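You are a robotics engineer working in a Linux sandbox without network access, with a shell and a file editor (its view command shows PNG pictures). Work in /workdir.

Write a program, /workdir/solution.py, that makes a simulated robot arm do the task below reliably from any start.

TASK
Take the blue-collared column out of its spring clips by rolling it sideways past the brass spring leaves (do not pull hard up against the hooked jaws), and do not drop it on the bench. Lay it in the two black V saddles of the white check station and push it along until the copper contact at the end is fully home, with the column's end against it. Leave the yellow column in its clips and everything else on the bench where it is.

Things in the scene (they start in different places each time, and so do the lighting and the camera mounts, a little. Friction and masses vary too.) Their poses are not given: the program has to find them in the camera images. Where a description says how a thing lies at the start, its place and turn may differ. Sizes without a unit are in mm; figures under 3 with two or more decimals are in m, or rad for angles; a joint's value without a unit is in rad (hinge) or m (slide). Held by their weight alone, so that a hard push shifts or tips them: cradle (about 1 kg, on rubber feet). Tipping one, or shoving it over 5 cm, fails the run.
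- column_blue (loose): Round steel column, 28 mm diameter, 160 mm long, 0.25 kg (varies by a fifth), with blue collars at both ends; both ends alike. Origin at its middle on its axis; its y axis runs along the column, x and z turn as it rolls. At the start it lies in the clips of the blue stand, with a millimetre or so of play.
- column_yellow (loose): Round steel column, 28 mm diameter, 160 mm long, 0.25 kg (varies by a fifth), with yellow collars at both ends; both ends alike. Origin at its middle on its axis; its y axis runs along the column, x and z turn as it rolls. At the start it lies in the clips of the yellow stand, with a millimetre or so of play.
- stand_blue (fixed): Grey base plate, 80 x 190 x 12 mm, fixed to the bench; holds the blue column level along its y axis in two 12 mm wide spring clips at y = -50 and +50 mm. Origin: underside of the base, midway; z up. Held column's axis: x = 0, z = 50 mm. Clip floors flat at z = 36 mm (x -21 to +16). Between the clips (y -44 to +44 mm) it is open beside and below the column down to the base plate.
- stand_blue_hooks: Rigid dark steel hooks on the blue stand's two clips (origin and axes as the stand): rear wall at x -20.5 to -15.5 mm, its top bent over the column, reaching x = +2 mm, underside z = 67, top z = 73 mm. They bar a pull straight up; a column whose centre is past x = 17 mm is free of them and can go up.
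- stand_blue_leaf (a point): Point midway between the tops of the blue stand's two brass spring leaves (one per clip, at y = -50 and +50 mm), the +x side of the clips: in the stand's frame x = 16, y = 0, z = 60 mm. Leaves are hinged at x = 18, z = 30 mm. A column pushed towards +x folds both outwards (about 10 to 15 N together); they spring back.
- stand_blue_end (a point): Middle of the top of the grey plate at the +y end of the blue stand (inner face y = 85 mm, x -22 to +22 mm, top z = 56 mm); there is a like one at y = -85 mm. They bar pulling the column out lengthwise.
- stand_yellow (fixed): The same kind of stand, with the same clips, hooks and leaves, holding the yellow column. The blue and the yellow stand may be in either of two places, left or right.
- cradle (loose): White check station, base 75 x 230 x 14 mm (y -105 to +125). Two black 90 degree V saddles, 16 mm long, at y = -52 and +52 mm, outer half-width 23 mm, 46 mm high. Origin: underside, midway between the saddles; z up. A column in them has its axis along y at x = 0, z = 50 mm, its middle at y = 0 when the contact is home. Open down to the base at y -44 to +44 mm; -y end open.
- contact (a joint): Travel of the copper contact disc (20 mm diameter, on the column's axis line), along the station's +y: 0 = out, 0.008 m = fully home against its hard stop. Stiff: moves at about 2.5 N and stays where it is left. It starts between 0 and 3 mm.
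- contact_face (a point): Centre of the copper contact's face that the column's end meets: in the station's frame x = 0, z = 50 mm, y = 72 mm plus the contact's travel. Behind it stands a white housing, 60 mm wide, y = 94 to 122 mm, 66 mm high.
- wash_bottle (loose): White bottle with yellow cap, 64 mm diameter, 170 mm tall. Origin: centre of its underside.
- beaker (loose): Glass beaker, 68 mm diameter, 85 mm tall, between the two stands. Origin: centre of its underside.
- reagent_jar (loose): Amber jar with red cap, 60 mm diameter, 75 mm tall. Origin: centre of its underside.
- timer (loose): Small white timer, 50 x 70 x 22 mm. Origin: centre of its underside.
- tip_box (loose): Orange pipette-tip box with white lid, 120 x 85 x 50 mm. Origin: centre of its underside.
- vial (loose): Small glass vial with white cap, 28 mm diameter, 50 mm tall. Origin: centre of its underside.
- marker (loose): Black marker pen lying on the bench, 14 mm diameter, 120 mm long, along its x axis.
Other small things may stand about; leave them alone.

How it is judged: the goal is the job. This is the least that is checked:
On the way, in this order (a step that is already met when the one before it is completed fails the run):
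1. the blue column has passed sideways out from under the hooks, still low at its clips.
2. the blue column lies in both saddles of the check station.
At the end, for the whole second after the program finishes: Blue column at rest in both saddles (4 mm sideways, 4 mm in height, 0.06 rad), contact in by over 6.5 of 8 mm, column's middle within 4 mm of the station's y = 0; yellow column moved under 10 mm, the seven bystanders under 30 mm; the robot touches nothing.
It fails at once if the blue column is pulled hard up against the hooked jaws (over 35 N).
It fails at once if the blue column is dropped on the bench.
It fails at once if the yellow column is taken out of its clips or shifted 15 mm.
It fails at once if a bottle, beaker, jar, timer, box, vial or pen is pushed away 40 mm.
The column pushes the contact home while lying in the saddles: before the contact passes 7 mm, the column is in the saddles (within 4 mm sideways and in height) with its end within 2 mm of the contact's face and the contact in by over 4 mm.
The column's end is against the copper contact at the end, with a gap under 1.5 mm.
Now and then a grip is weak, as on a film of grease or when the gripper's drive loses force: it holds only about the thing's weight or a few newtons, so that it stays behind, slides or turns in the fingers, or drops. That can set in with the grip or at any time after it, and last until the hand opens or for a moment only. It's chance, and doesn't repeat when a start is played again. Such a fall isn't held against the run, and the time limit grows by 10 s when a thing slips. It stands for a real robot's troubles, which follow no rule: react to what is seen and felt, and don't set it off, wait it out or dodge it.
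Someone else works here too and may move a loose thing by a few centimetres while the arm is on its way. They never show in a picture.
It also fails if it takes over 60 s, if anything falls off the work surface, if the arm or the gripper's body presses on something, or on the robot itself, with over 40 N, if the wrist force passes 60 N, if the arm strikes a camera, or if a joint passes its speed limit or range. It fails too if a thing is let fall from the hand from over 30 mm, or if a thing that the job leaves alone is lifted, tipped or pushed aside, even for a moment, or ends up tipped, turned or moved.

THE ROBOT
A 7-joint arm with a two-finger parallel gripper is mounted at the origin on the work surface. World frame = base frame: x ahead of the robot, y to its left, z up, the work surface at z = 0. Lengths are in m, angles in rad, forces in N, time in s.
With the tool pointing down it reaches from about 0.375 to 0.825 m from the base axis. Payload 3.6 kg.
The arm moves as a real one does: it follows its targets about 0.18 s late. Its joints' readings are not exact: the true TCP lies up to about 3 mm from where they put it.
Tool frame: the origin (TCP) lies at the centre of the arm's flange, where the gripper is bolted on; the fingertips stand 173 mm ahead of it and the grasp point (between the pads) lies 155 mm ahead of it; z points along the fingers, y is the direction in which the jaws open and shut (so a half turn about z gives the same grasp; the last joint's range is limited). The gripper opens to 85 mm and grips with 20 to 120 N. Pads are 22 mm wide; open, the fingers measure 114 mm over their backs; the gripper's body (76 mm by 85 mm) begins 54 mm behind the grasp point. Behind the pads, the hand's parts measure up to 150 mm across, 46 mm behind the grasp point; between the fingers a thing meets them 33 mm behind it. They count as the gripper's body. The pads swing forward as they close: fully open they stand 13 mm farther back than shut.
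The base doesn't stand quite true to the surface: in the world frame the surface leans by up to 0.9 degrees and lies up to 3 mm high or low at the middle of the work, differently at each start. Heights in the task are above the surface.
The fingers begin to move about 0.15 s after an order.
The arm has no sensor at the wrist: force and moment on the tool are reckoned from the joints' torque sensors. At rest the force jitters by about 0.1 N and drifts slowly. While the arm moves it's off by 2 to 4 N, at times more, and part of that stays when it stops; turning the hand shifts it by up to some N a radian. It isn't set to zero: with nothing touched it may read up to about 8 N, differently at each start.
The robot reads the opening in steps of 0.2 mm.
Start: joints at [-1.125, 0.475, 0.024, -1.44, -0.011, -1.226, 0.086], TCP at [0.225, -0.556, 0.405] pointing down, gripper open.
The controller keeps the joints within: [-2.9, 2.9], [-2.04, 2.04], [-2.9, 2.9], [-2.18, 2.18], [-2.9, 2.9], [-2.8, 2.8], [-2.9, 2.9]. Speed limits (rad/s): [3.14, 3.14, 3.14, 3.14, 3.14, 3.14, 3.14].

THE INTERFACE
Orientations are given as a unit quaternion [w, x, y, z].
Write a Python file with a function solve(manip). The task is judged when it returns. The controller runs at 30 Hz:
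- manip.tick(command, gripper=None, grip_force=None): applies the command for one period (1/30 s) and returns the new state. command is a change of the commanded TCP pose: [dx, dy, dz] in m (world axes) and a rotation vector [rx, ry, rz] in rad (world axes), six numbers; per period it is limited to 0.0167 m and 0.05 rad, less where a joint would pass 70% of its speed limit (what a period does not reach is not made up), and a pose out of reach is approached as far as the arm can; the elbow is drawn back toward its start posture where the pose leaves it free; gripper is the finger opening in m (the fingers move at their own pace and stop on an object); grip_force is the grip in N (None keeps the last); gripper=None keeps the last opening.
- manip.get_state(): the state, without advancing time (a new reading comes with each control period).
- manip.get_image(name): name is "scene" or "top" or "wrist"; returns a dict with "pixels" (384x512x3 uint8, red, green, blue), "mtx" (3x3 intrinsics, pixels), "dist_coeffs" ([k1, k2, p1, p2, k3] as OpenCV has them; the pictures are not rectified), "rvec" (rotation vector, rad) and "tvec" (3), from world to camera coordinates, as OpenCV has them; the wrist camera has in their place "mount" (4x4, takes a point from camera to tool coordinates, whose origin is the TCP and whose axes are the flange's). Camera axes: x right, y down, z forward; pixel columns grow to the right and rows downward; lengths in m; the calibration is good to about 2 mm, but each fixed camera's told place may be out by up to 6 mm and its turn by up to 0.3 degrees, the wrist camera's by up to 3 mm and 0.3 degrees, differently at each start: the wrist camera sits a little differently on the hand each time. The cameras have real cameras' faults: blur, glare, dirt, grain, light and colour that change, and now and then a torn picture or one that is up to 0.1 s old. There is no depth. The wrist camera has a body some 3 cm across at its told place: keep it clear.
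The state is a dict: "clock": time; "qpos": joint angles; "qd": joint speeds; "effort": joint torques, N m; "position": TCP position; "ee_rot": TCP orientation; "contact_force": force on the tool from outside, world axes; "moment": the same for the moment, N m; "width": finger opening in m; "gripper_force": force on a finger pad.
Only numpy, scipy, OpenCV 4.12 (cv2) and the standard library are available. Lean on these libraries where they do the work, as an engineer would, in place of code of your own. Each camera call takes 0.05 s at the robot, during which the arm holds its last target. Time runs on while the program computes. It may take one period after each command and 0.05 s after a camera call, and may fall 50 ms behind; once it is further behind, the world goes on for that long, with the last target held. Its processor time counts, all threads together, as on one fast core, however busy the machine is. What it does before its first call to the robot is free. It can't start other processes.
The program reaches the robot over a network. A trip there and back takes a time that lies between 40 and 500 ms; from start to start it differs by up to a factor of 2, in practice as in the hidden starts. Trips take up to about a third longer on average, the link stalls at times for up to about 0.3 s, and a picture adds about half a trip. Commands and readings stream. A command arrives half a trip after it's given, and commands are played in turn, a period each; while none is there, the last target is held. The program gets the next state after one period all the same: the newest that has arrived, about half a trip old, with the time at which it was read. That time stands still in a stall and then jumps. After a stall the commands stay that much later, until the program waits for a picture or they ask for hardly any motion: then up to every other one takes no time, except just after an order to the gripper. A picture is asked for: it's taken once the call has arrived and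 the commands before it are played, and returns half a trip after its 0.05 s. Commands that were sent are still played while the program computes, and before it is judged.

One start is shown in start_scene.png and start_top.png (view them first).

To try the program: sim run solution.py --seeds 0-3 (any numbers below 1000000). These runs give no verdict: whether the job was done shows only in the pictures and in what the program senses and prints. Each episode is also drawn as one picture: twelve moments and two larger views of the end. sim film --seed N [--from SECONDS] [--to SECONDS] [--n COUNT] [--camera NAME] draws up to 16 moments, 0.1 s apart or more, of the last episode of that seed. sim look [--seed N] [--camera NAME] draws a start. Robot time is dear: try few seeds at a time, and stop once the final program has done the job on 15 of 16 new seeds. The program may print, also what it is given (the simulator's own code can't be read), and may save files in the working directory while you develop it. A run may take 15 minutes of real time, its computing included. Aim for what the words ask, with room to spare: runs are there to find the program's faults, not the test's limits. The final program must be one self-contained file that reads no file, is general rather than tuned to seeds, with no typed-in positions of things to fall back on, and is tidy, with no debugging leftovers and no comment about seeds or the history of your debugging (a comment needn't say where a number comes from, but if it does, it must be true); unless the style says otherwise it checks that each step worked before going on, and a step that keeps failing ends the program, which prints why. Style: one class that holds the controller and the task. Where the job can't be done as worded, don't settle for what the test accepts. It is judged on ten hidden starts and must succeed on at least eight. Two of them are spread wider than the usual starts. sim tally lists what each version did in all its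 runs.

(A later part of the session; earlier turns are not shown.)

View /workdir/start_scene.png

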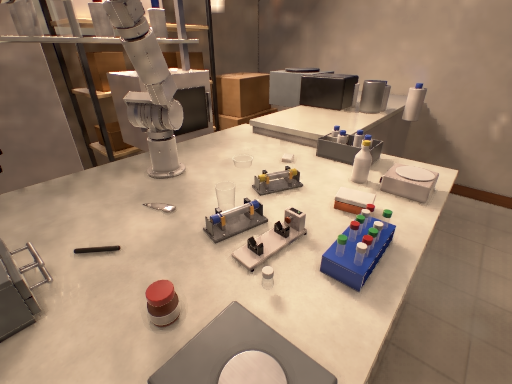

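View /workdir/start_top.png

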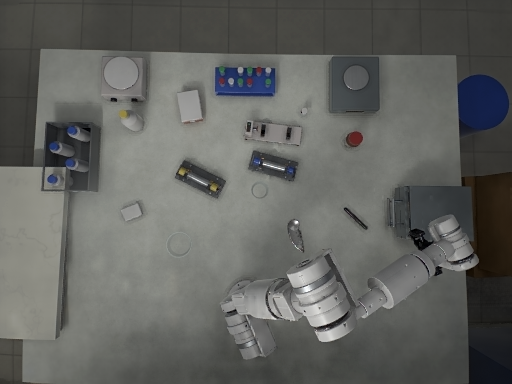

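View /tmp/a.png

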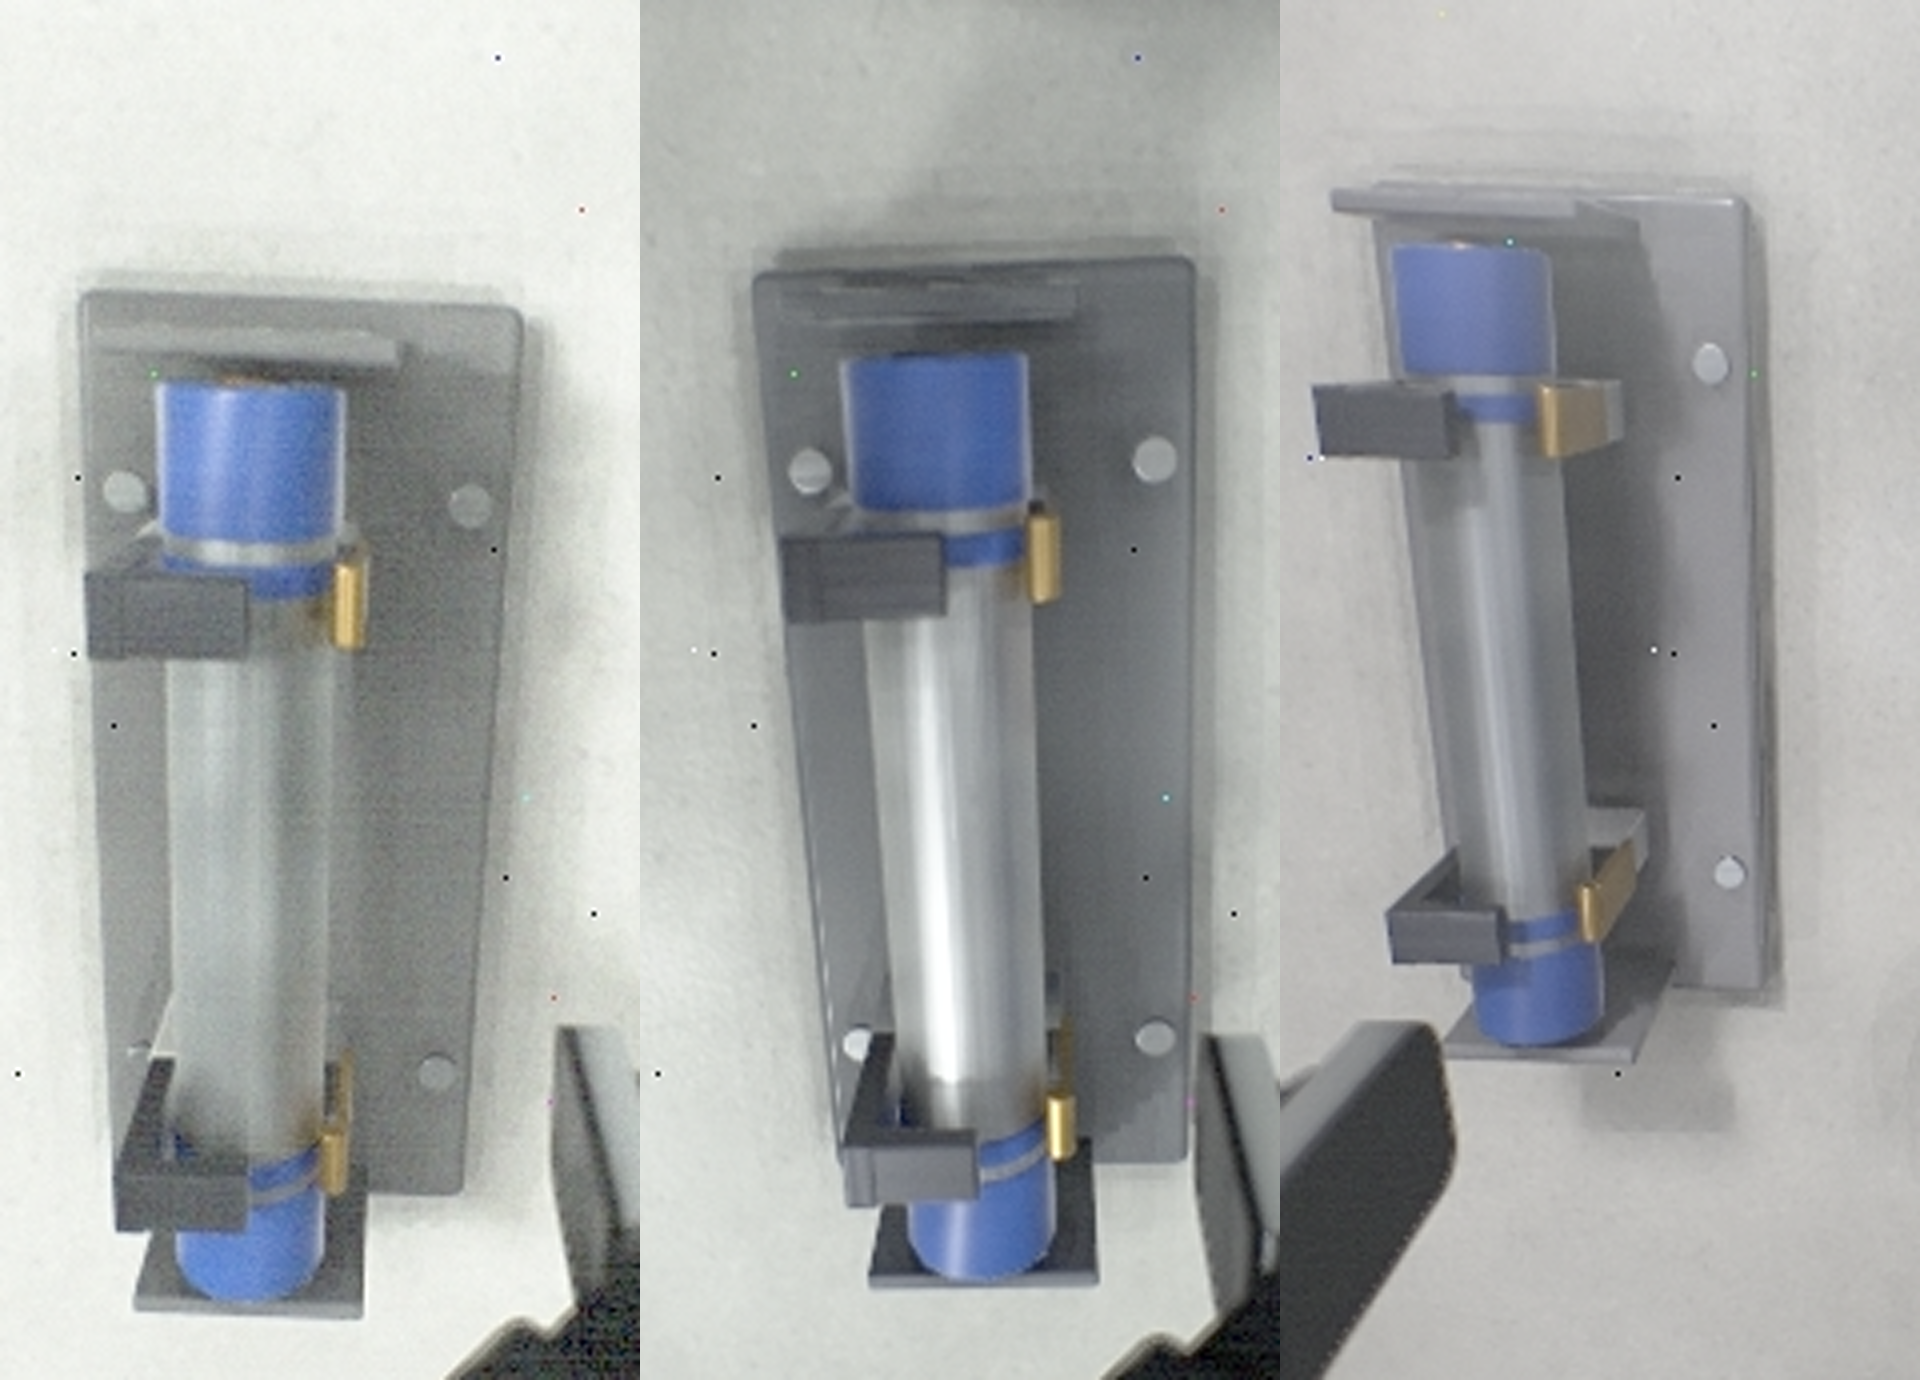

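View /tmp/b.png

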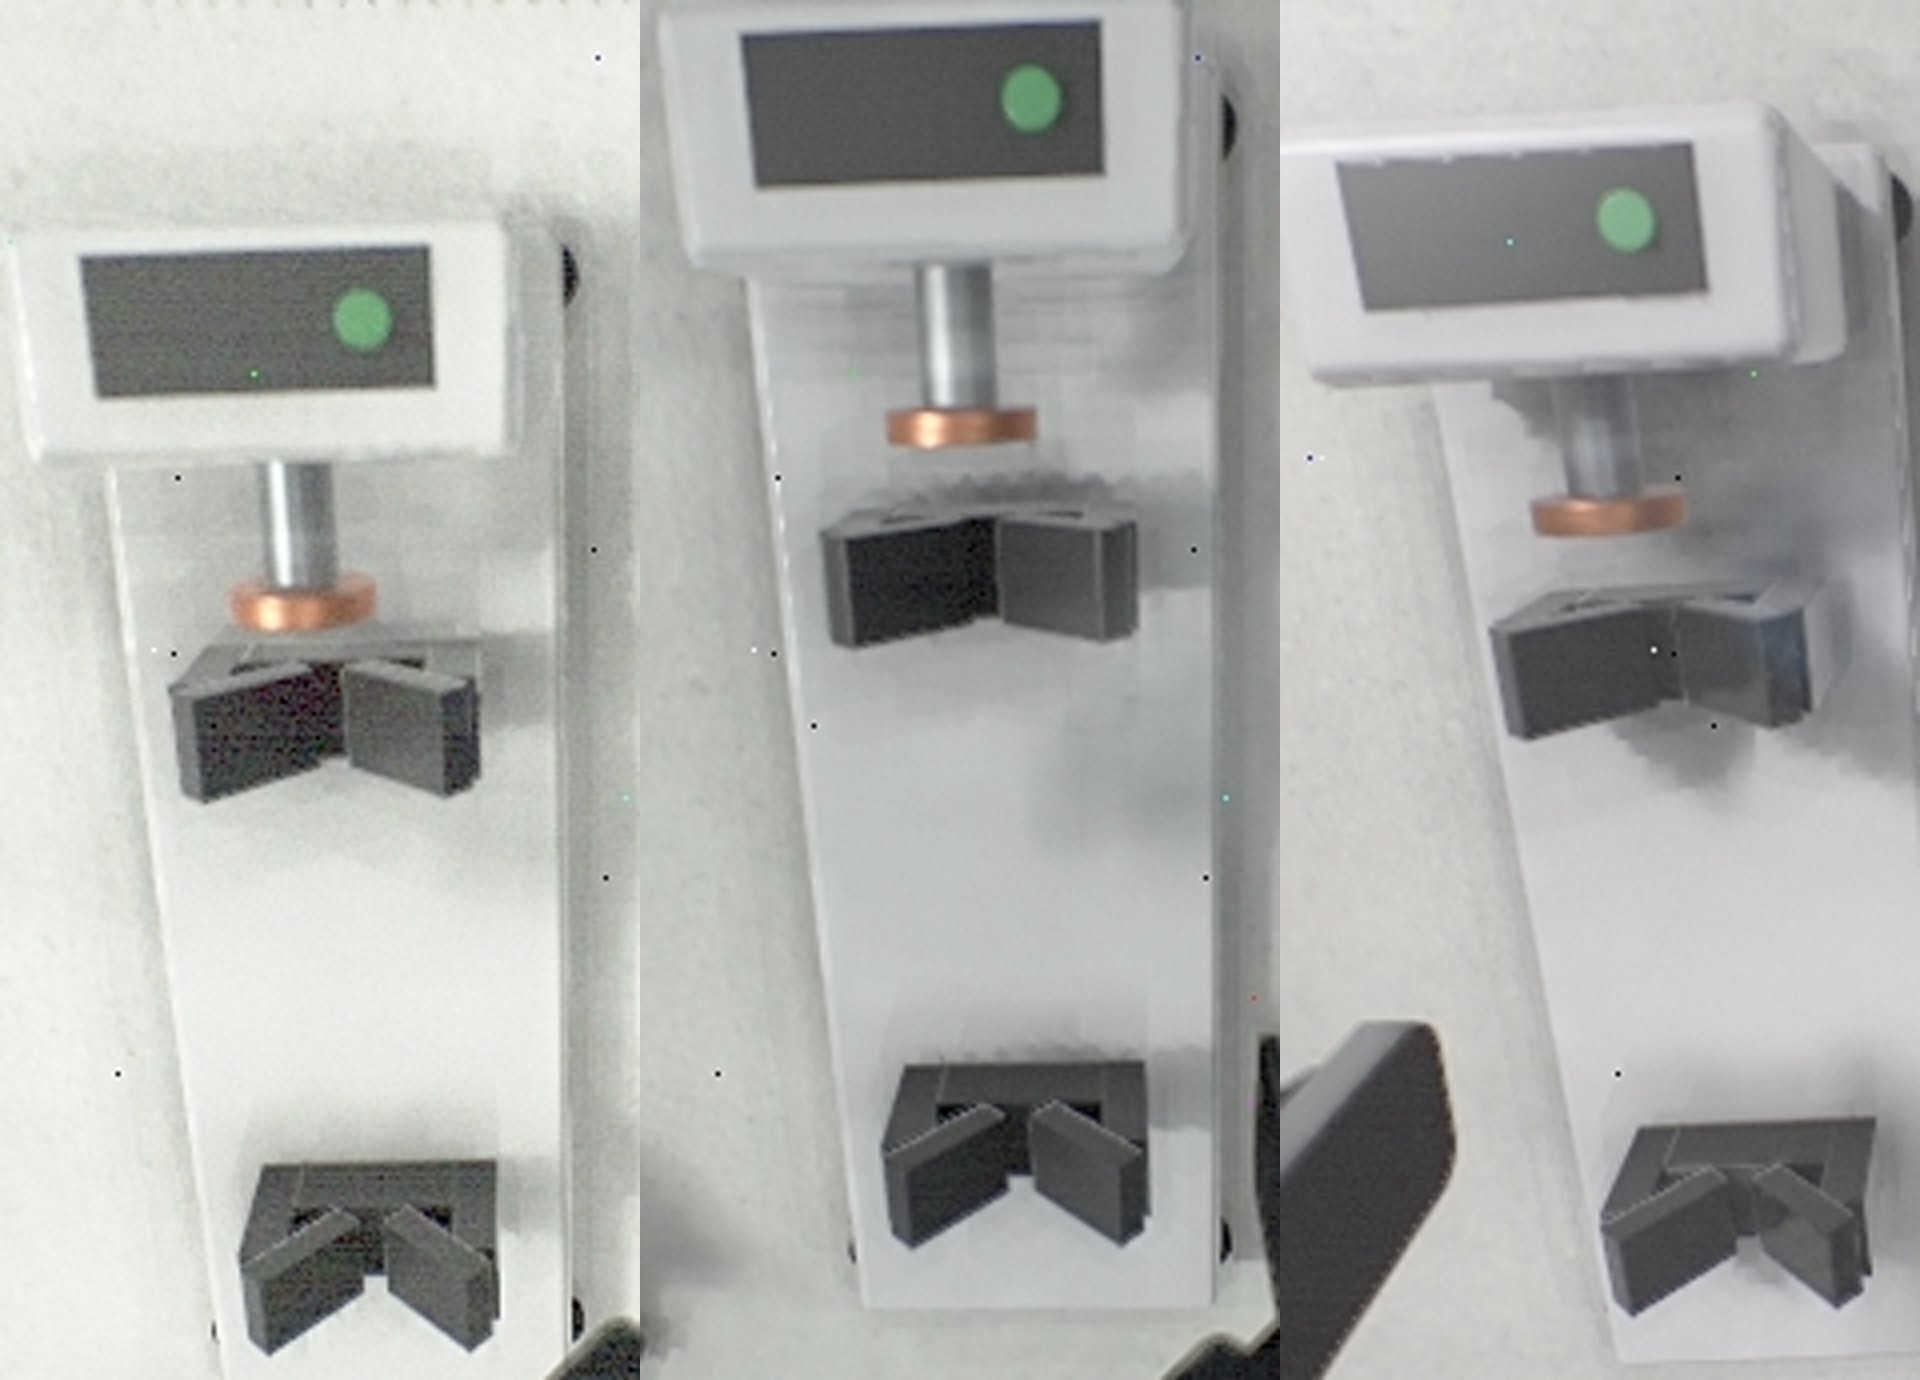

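```bash
cd /workdir; cat > dev/vision.py <<'E'
from collections import namedtuple

import cv2
import numpy as np
from scipy.optimize import least_squares
from scipy.spatial.transform import Rotation

MM = 1e-3
DEG = np.pi / 180

# ------------------------------------------------------------------ poses

def pose(position=(0, 0, 0), rotvec=(0, 0, 0)):
    T = np.eye(4)
    T[:3, :3] = Rotation.from_rotvec(np.ravel(rotvec)).as_matrix()
    T[:3, 3] = np.ravel(position)
    return T


def apply(T, points):
    return points @ T[:3, :3].T + T[:3, 3]


def relative(frame, T):
    return np.linalg.solve(frame, T)


def rotvec_of(matrix):
    return Rotation.from_matrix(matrix[:3, :3]).as_rotvec()


def unit(vectors):
    return vectors / np.maximum(np.linalg.norm(vectors, axis=-1, keepdims=True), 1e-12)


# ------------------------------------------------------------------ models

# A finish is (brightness, blueness); a hidden finish only blocks the view.
BENCH, WHITE, GREY, STEEL = (0.8, 0), (0.8, 0), (0.4, 0), (0.55, 0)
DARK, BLACK, BLUE, COPPER = (0.25, 0), (0.2, 0), (0.4, 1), (0.6, -1)
HIDDEN = (np.nan, np.nan)

Solid = namedtuple("Solid", "planes points tangents faces outline_only finish")


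def prism(outline, y0, y1, finish, smooth=False):
    """Convex solid: an (x, z) outline drawn out along y, in mm, with points along its edges."""
    a = np.insert(np.array(outline, float), 1, 0, axis=1) * MM
    b = np.roll(a, -1, axis=0)
    n = len(a)
    normals = unit(np.cross(b - a, (0, 1, 0)))
    normals *= np.sign(np.sum(normals * (a - a.mean(0)), axis=1))[:, None]
    ends = np.sort([y0, y1]) * MM
    planes = np.vstack([np.c_[normals, np.sum(normals * a, axis=1)],
                        (0, -1, 0, -ends[0]), (0, 1, 0, ends[1])])
    low, high = np.outer(ends, (0, 1, 0))
    points, tangents, faces = [], [], []
    for i in range(n):
        for p, q, other in ((a[i] + low, a[i] + high, (i - 1) % n),
                            (a[i] + low, b[i] + low, n), (a[i] + high, b[i] + high, n + 1)):
            length = np.linalg.norm(q - p)
            count = int(np.ceil(length / (4 * MM if length > 50 * MM else 2 * MM)))
            points += [p + (q - p) * (k + 0.5) / count for k in range(count)]
            tangents += [unit(q - p)] * count
            faces += [(i, other)] * count
    faces = np.array(faces)
    return Solid(planes, np.array(points), np.array(tangents), faces,
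                 (faces[:, 1] < n) | (not smooth), finish)


def box(x0, x1, y0, y1, z0, z1, finish):
    return prism([(x0, z0), (x1, z0), (x1, z1), (x0, z1)], y0, y1, finish)


def rod(radius, y0, y1, finish, z=0):
    angles = np.arange(32) * np.pi / 16
    return prism(np.c_[radius * np.cos(angles), z + radius * np.sin(angles)], y0, y1, finish, True)


def make_column(r=14.3, a=58, b=79.5, c=50, d=54.5, r2=14.2):
    return [rod(14, -79, 79, STEEL)] + [
        rod(rr, s * y0, s * y1, BLUE) for s in (-1, 1) for rr, y0, y1 in ((r, a, b), (r2, c, d))]

def make_stand(w=40, l=95, e=89, lx=15, lx2=18, lz=60, zb=0, zt=12, lw=5):
    return [box(-w, w, -l, l, zb, zt, GREY)] + [part for s in (-1, 1) for part in (
        box(-22, 22, s * 85, s * e, 12, 56, GREY),
        box(-21, 21, s * 44, s * 56, 12, 30, GREY),
        box(-20.5, -15.5, s * 44, s * 56, 30, 67, DARK),
        box(-20.5, 2, s * 44, s * 56, 67, 73, DARK),
        box(lx, lx2, s * (50-lw), s * (50+lw), 30, lz, COPPER))]

def make_station(dx=21, d0=101, d1=117, dz=66.5, top=46, t=6, inner=2, pz=39, px=23, bz=28, zb=14):
    k = t / 2 ** .5
    return [box(-37.5, 37.5, -105, 125, 4, zb, WHITE), box(-30, 30, 94, 122, 14, 66, WHITE),
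            box(-dx, dx, d0, d1, dz - .4, dz, BLACK)] + [
        part for y in (-52, 52) for part in [box(-px, px, y - 8, y + 8, zb, bz, BLACK)] + [
            piece for s in (-1, 1) for piece in (
                box(s * 15, s * px, y - 8, y + 8, bz, pz, BLACK),
                prism([(s * inner, 30.2 + inner), (s * (top - 30.2), top), (s * (top - 30.2 + k), top - k),
                       (s * (inner + k), 30.2 + inner - k)], y - 8, y + 8, BLACK))]]

def make_contact(t=4):
    return [rod(10, 72, 72 + t, COPPER, z=50), rod(5, 72 + t, 94, STEEL, z=50)]


def hand_model(width):
    """Generous outline of the fingers and the palm in the tool frame."""
    half = width / MM / 2
    tip = 174 - 13 * (width / 0.085) ** 2
    return [box(-40, 40, -45, 45, 20, 103, HIDDEN)] + [part for s in (-1, 1) for part in (
        box(-13, 13, s * (half - 1), s * (half + 16), 110, tip, HIDDEN),
        box(-21, 21, s * (half - 2), s * 76, 60, tip - 38, HIDDEN))]


# ------------------------------------------------------------------ vision

View = namedtuple("View", "channels camera mtx dist hand")


def make_view(image, camera, hand=()):
    """White-balanced brightness and blueness, scaled so that the bench has brightness one."""
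    rgb = image["pixels"]
    median = cv2.medianBlur(rgb, 3)
    rgb = np.where(cv2.absdiff(rgb, median) > 50, median, rgb).astype(np.float32)
    rgb = cv2.GaussianBlur(rgb, (0, 0), 0.7)
    rgb /= np.maximum(np.median(rgb[40:250:4, 60:450:4].reshape(-1, 3), axis=0), 1)
    channels = np.array([rgb.mean(2), rgb[..., 2] - (rgb[..., 0] + rgb[..., 1]) / 2])
    return View(channels, camera, np.array(image["mtx"], float),
                np.array(image["dist_coeffs"], float), list(hand))


def project(view, points):
    """Pixels of world points. Vectorised, as cv2.projectPoints always forms its Jacobian too."""
    c = (points - view.camera[:3, 3]) @ view.camera[:3, :3]
    x, y = (c[..., i] / np.maximum(c[..., 2], 0.01) for i in (0, 1))
    r2 = np.minimum(x * x + y * y, 1.2)
    k1, k2, p1, p2, k3 = view.dist
    radial = 1 + r2 * (k1 + r2 * (k2 + r2 * k3))
    u = x * radial + 2 * p1 * x * y + p2 * (r2 + 2 * x * x)
    v = y * radial + 2 * p2 * x * y + p1 * (r2 + 2 * y * y)
    return np.stack([u, v], -1) * np.diag(view.mtx)[:2] + view.mtx[:2, 2]


def sample(image, pixels):
    return cv2.remap(image, pixels.astype(np.float32), None, cv2.INTER_LINEAR,
                     borderMode=cv2.BORDER_CONSTANT, borderValue=np.nan)


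def cast(eye, targets, bodies):
    """Where each ray from the eye first meets a body (1 = at its target), and the finish there."""
    depth = np.full(len(targets), np.inf)
    finish = np.tile(BENCH, (len(targets), 1))
    for model, T in bodies:
        origin = (eye - T[:3, 3]) @ T[:3, :3]
        rays = ((targets - eye) @ T[:3, :3]).T
        for solid in model:
            slope = solid.planes[:, :3] @ rays
            reach = (solid.planes[:, 3] - solid.planes[:, :3] @ origin)[:, None] / (slope + 1e-12)
            enter = np.where(slope < 0, reach, 0).max(0)
            hit = (enter < np.where(slope < 0, np.inf, reach).min(0)) & (enter < depth)
            depth[hit] = enter[hit]
            finish[hit] = solid.finish
    return depth, finish


def expected_edges(view, model, T, others):
    """The model's edge points that should show: point, pixel normal, channel and sign of the step."""
    eye = view.camera[:3, 3]
    local_eye = (eye - T[:3, 3]) @ T[:3, :3]
    points, tangents = [], []
    for solid in model:
        facing = (solid.planes[:, :3] @ local_eye > solid.planes[:, 3])[solid.faces].sum(1)
        keep = (facing == 1) | ((facing == 2) & ~solid.outline_only)
        points.append(solid.points[keep])
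        tangents.append(solid.tangents[keep])
    points = np.vstack(points)
    world = apply(T, points)
    tangents = np.vstack(tangents) @ T[:3, :3].T
    across = unit(np.cross(world - eye, tangents)) * 0.5 * MM
    depth, finish = cast(eye, np.vstack([world, world + across, world - across]),
                         [(model, T)] + list(others) + view.hand)
    _, ahead, behind = np.split(finish, 3)
    step = ahead - behind
    channel = (np.abs(step[:, 1]) > 0.5).astype(int)
    step = step[np.arange(len(step)), channel]
    pixels = project(view, world)
    normals = unit(project(view, world + tangents * MM) - pixels) @ np.array([[0, 1], [-1, 0]])
    normals *= np.sign(np.sum(normals * (project(view, world + across) - pixels), axis=1))[:, None]
    inside = np.all((pixels > 4) & (pixels < np.array(view.channels.shape[:0:-1]) - 5), axis=1)
    keep = inside & (depth[:len(points)] > 0.997) & (np.abs(step) > 0.3)
    return points[keep], normals[keep], channel[keep], np.sign(step[keep])


def find_edges(view, pixels, normals, channel, sign, span):
    """Offset along each normal, within span pixels, of the best step, and its strength."""
    offsets = np.arange(-span - 1, span + 1.1, 0.5)
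    line = pixels[:, None] + normals[:, None] * offsets[:, None]
    along = normals[:, None, ::-1] * (1, -1)
    both = [sum(sample(image, line + k * along) for k in (-1, 0, 1)) / 3 for image in view.channels]
    profile = np.where(channel[:, None], both[1], both[0]) * sign[:, None]
    slope = np.nan_to_num(profile[:, 2:] - profile[:, :-2])
    left, middle, right = slope[:, :-2], slope[:, 1:-1], slope[:, 2:]
    offsets = offsets[2:-2]
    peaks = np.where((middle >= left) & (middle > right), middle, 0)
    best = np.arange(len(pixels)), np.argmax(peaks / (1 + (offsets / span) ** 2), axis=1)
    curvature = np.maximum(2 * middle[best] - left[best] - right[best], 1e-6)
    shift = np.clip((right[best] - left[best]) / (2 * curvature), -0.5, 0.5)
    return offsets[best[1]] + 0.5 * shift, peaks[best]


def fit(view, model, prior, sigma, others=(), start=None, spans=(8, 5, 3, 2)):
    """Pose that lays the model's edges on the picture's, and the share of edges that agree.

    sigma says how far the pose may stray from the prior: x, y, z, then turns about them.
    """
    sigma = np.array(sigma, float)
    start = np.eye(4) if start is None else relative(prior, start)
    x = np.r_[start[:3, 3], rotvec_of(start)] / sigma

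    def moved(x):
        return prior @ pose(*np.split(x * sigma, 2))

    for span in spans:
        points, normals, channel, sign = expected_edges(view, model, moved(x), others)
        if len(points) < 15:
            return moved(x), 0.0
        pixels = project(view, apply(moved(x), points))
        offset, strength = find_edges(view, pixels, normals, channel, sign, span)
        found = pixels + normals * offset[:, None]
        typical = max(np.median(strength), 0.01)
        weight = np.clip(strength / typical, 0, 1)
        scale = span / 4

        def miss(x):
            return np.sum((project(view, apply(moved(x), points)) - found) * normals, axis=1)

        def residuals(x):
            m = miss(x)
            return np.r_[0.5 * weight * np.sign(m) * np.sqrt(np.log1p((m / scale) ** 2)), x]

        x = least_squares(residuals, x, method="lm", xtol=1e-3, ftol=1e-3, max_nfev=60).x
    return moved(x), float(np.mean((np.abs(miss(x)) < 1.0) & (strength > max(0.3 * typical, 0.012))))
E
cat > dev/tools.py <<'E'
import pickle,glob,sys,numpy as np,cv2
np.set_printoptions(precision=2,suppress=True,linewidth=200)
def tool_of(V,s):
    T=np.eye(4); T[:3,:3]=V.Rotation.from_quat(s['ee_rot'],scalar_first=True).as_matrix(); T[:3,3]=s['position']; return T
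def view_of(V,im,s):
    T=tool_of(V,s); return V.make_view(im,T@im['mount'],[(V.hand_model(s['width']),T)])
def draw(V,im,view,bodies,k=3,crop=None):
    o=cv2.resize(im['pixels'][...,::-1],None,fx=k,fy=k,interpolation=cv2.INTER_CUBIC)
    for i,(m,T) in enumerate(bodies):
        p,n,c,s=V.expected_edges(view,m,T,[b for j,b in enumerate(bodies) if j!=i])
        for q in V.project(view,V.apply(T,p)): cv2.circle(o,tuple(np.rint(((q+.5)*k-.5)*16).astype(int)),20,[(0,0,255),(0,255,0),(0,255,255),(255,0,255)][i%4],-1,cv2.LINE_AA,4)
    return o if crop is None else o[crop[0]*k:crop[1]*k,crop[2]*k:crop[3]*k]
def show(V,T): return np.r_[T[:3,3]*1e3,np.degrees(V.rotvec_of(T))]
E
cat > dev/t1.py <<'E'
import sys,time; sys.path.insert(0,'dev')
import vision as V; from vision import *; from tools import *
COL,STA,STN,CON=make_column(),make_stand(),make_station(),make_contact()
A=[];B=[];res=[]
for f in sorted(glob.glob('data/views*')):
    o,st,cr=pickle.load(open(f,'rb'))
    S=pose([st[0],st[1],0],[0,0,st[2]]); C=pose([cr[0],cr[1],0],[0,0,cr[2]])
    for tag,im,s in o[2:]:
        v=view_of(V,im,s); t=time.time()
        sig=[.02,.02,.005,.01,.01,.1]
        if tag.startswith('stand'):
            S,q=fit(v,STA,pose(S[:3,3]*[1,1,0],rotvec_of(S)*[0,0,1]),sig,[(COL,S@pose([0,0,.05]))],spans=(20,14,8,5,3,2))
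            K,q2=fit(v,COL,S@pose([0,0,.05]),[.002,.004,.002,.01,1e-4,.02],[(STA,S)])
            print(tag,show(V,S),round(q,2),show(V,relative(S,K)),round(q2,2),round(time.time()-t,2))
            A.append(draw(V,im,v,[(STA,S),(COL,K)],crop=(20,350,80,300))); res.append((tag,im,s,S,K))
        else:
            C,q=fit(v,STN,pose(C[:3,3]*[1,1,0],rotvec_of(C)*[0,0,1]),sig,spans=(40,30,20,14,8,5,3,2))
            K,q2=fit(v,CON,C@pose([0,.002,0]),[1e-3,.004,1e-4,1e-4,1e-4,1e-4],[(STN,C)])
            print(tag,show(V,C),round(q,2),show(V,relative(C,K))[:2],round(q2,2),round(time.time()-t,2))
            B.append(draw(V,im,v,[(STN,C),(CON,K)],crop=(0,350,80,300))); res.append((tag,im,s,C,K))
cv2.imwrite('/tmp/a.png',np.hstack([A[1],A[4],A[8]])); cv2.imwrite('/tmp/b.png',np.hstack([B[2],B[6],B[10]]))
pickle.dump(res,open('data/fits.pkl','wb'))
E
OMP_NUM_THREADS=1 python3 dev/t1.py
```

View /tmp/a.png

View /tmp/b.png

```text
stand_hi [ 527.16 -339.88   -5.11    0.7    -0.99   14.6 ] 0.52 [-2.28  1.66 50.46 -0.57 -0.    0.69] 0.73 0.22
stand_lo [ 527.43 -340.21   -7.42    0.41   -0.01   15.69] 0.62 [-3.68  0.85 49.8  -0.41 -0.    0.06] 0.76 0.21
stand_side [ 526.46 -341.04   -3.11    0.5    -1.38   15.54] 0.61 [-0.27  1.63 49.41 -0.01  0.    0.38] 0.72 0.17
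cr_hi [ 677.94 -110.43   -1.54   -0.3    -0.      6.7 ] 0.8 [ 0.81 -0.55] 0.78 0.15
cr_lo [ 678.6  -111.55    0.21   -0.62   -0.2     7.21] 0.73 [ 0.68 -0.5 ] 0.72 0.14
cr_lo2 [ 678.5  -111.92    0.08   -0.79   -0.12    7.15] 0.73 [ 0.41 -0.64] 0.84 0.11
cr_closed [ 678.61 -111.9     0.17   -0.78   -0.16    7.2 ] 0.72 [ 0.46 -0.6 ] 0.86 0.14
stand_hi [538.16 279.87  -7.68  -0.21  -1.21 -17.15] 0.47 [-1.89  0.02 52.18 -0.25 -0.    0.57] 0.76 0.12
stand_lo [541.61 279.01  -8.03   0.2   -0.12 -16.07] 0.6 [-3.5   0.18 50.75 -0.27 -0.    0.17] 0.78 0.13
stand_side [538.3  279.87 -14.22  -0.51  -0.52 -15.82] 0.71 [-2.95 -1.99 50.14 -0.27 -0.    0.98] 0.75 0.15
cr_hi [541.1  -58.66  -1.24  -0.39  -0.01  16.47] 0.75 [ 0.25 -0.21] 0.9 0.11
cr_lo [540.77 -58.05  -1.04  -0.15   0.13  16.41] 0.67 [-0.35  0.01] 0.9 0.12
cr_lo2 [540.8  -58.96  -0.29  -0.87  -0.09  16.21] 0.57 [-0.16 -0.09] 0.84 0.11
cr_closed [541.95 -58.44  -0.02  -0.56  -0.53  17.7 ] 0.56 [ 0.65 -0.11] 0.83 0.1
stand_hi [ 545.59 -302.09    1.29    0.25   -0.8     9.89] 0.55 [-3.56  0.46 49.98 -0.13 -0.   -0.84] 0.74 0.11
stand_lo [ 544.79 -303.62    0.97    0.29   -0.43    9.73] 0.51 [-2.46  0.72 50.27 -0.3   0.    0.45] 0.72 0.12
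stand_side [ 543.81 -304.72    0.36   -0.27   -0.72    7.5 ] 0.46 [-1.31  1.11 50.69  0.3   0.    2.31] 0.65 0.15
cr_hi [688.95   1.79   0.08  -0.53   0.34  -6.95] 0.76 [0.33 1.46] 0.88 0.11
cr_lo [671.26  -9.11   1.77  -0.53  -0.14  -6.64] 0.68 [0.52 1.66] 0.71 0.11
cr_lo2 [670.76  -9.38   1.72  -0.53  -0.09  -6.9 ] 0.65 [0.63 1.77] 0.7 0.12
cr_closed [670.81  -9.38   1.73  -0.52  -0.11  -6.88] 0.67 [0.72 1.75] 0.64 0.11
```

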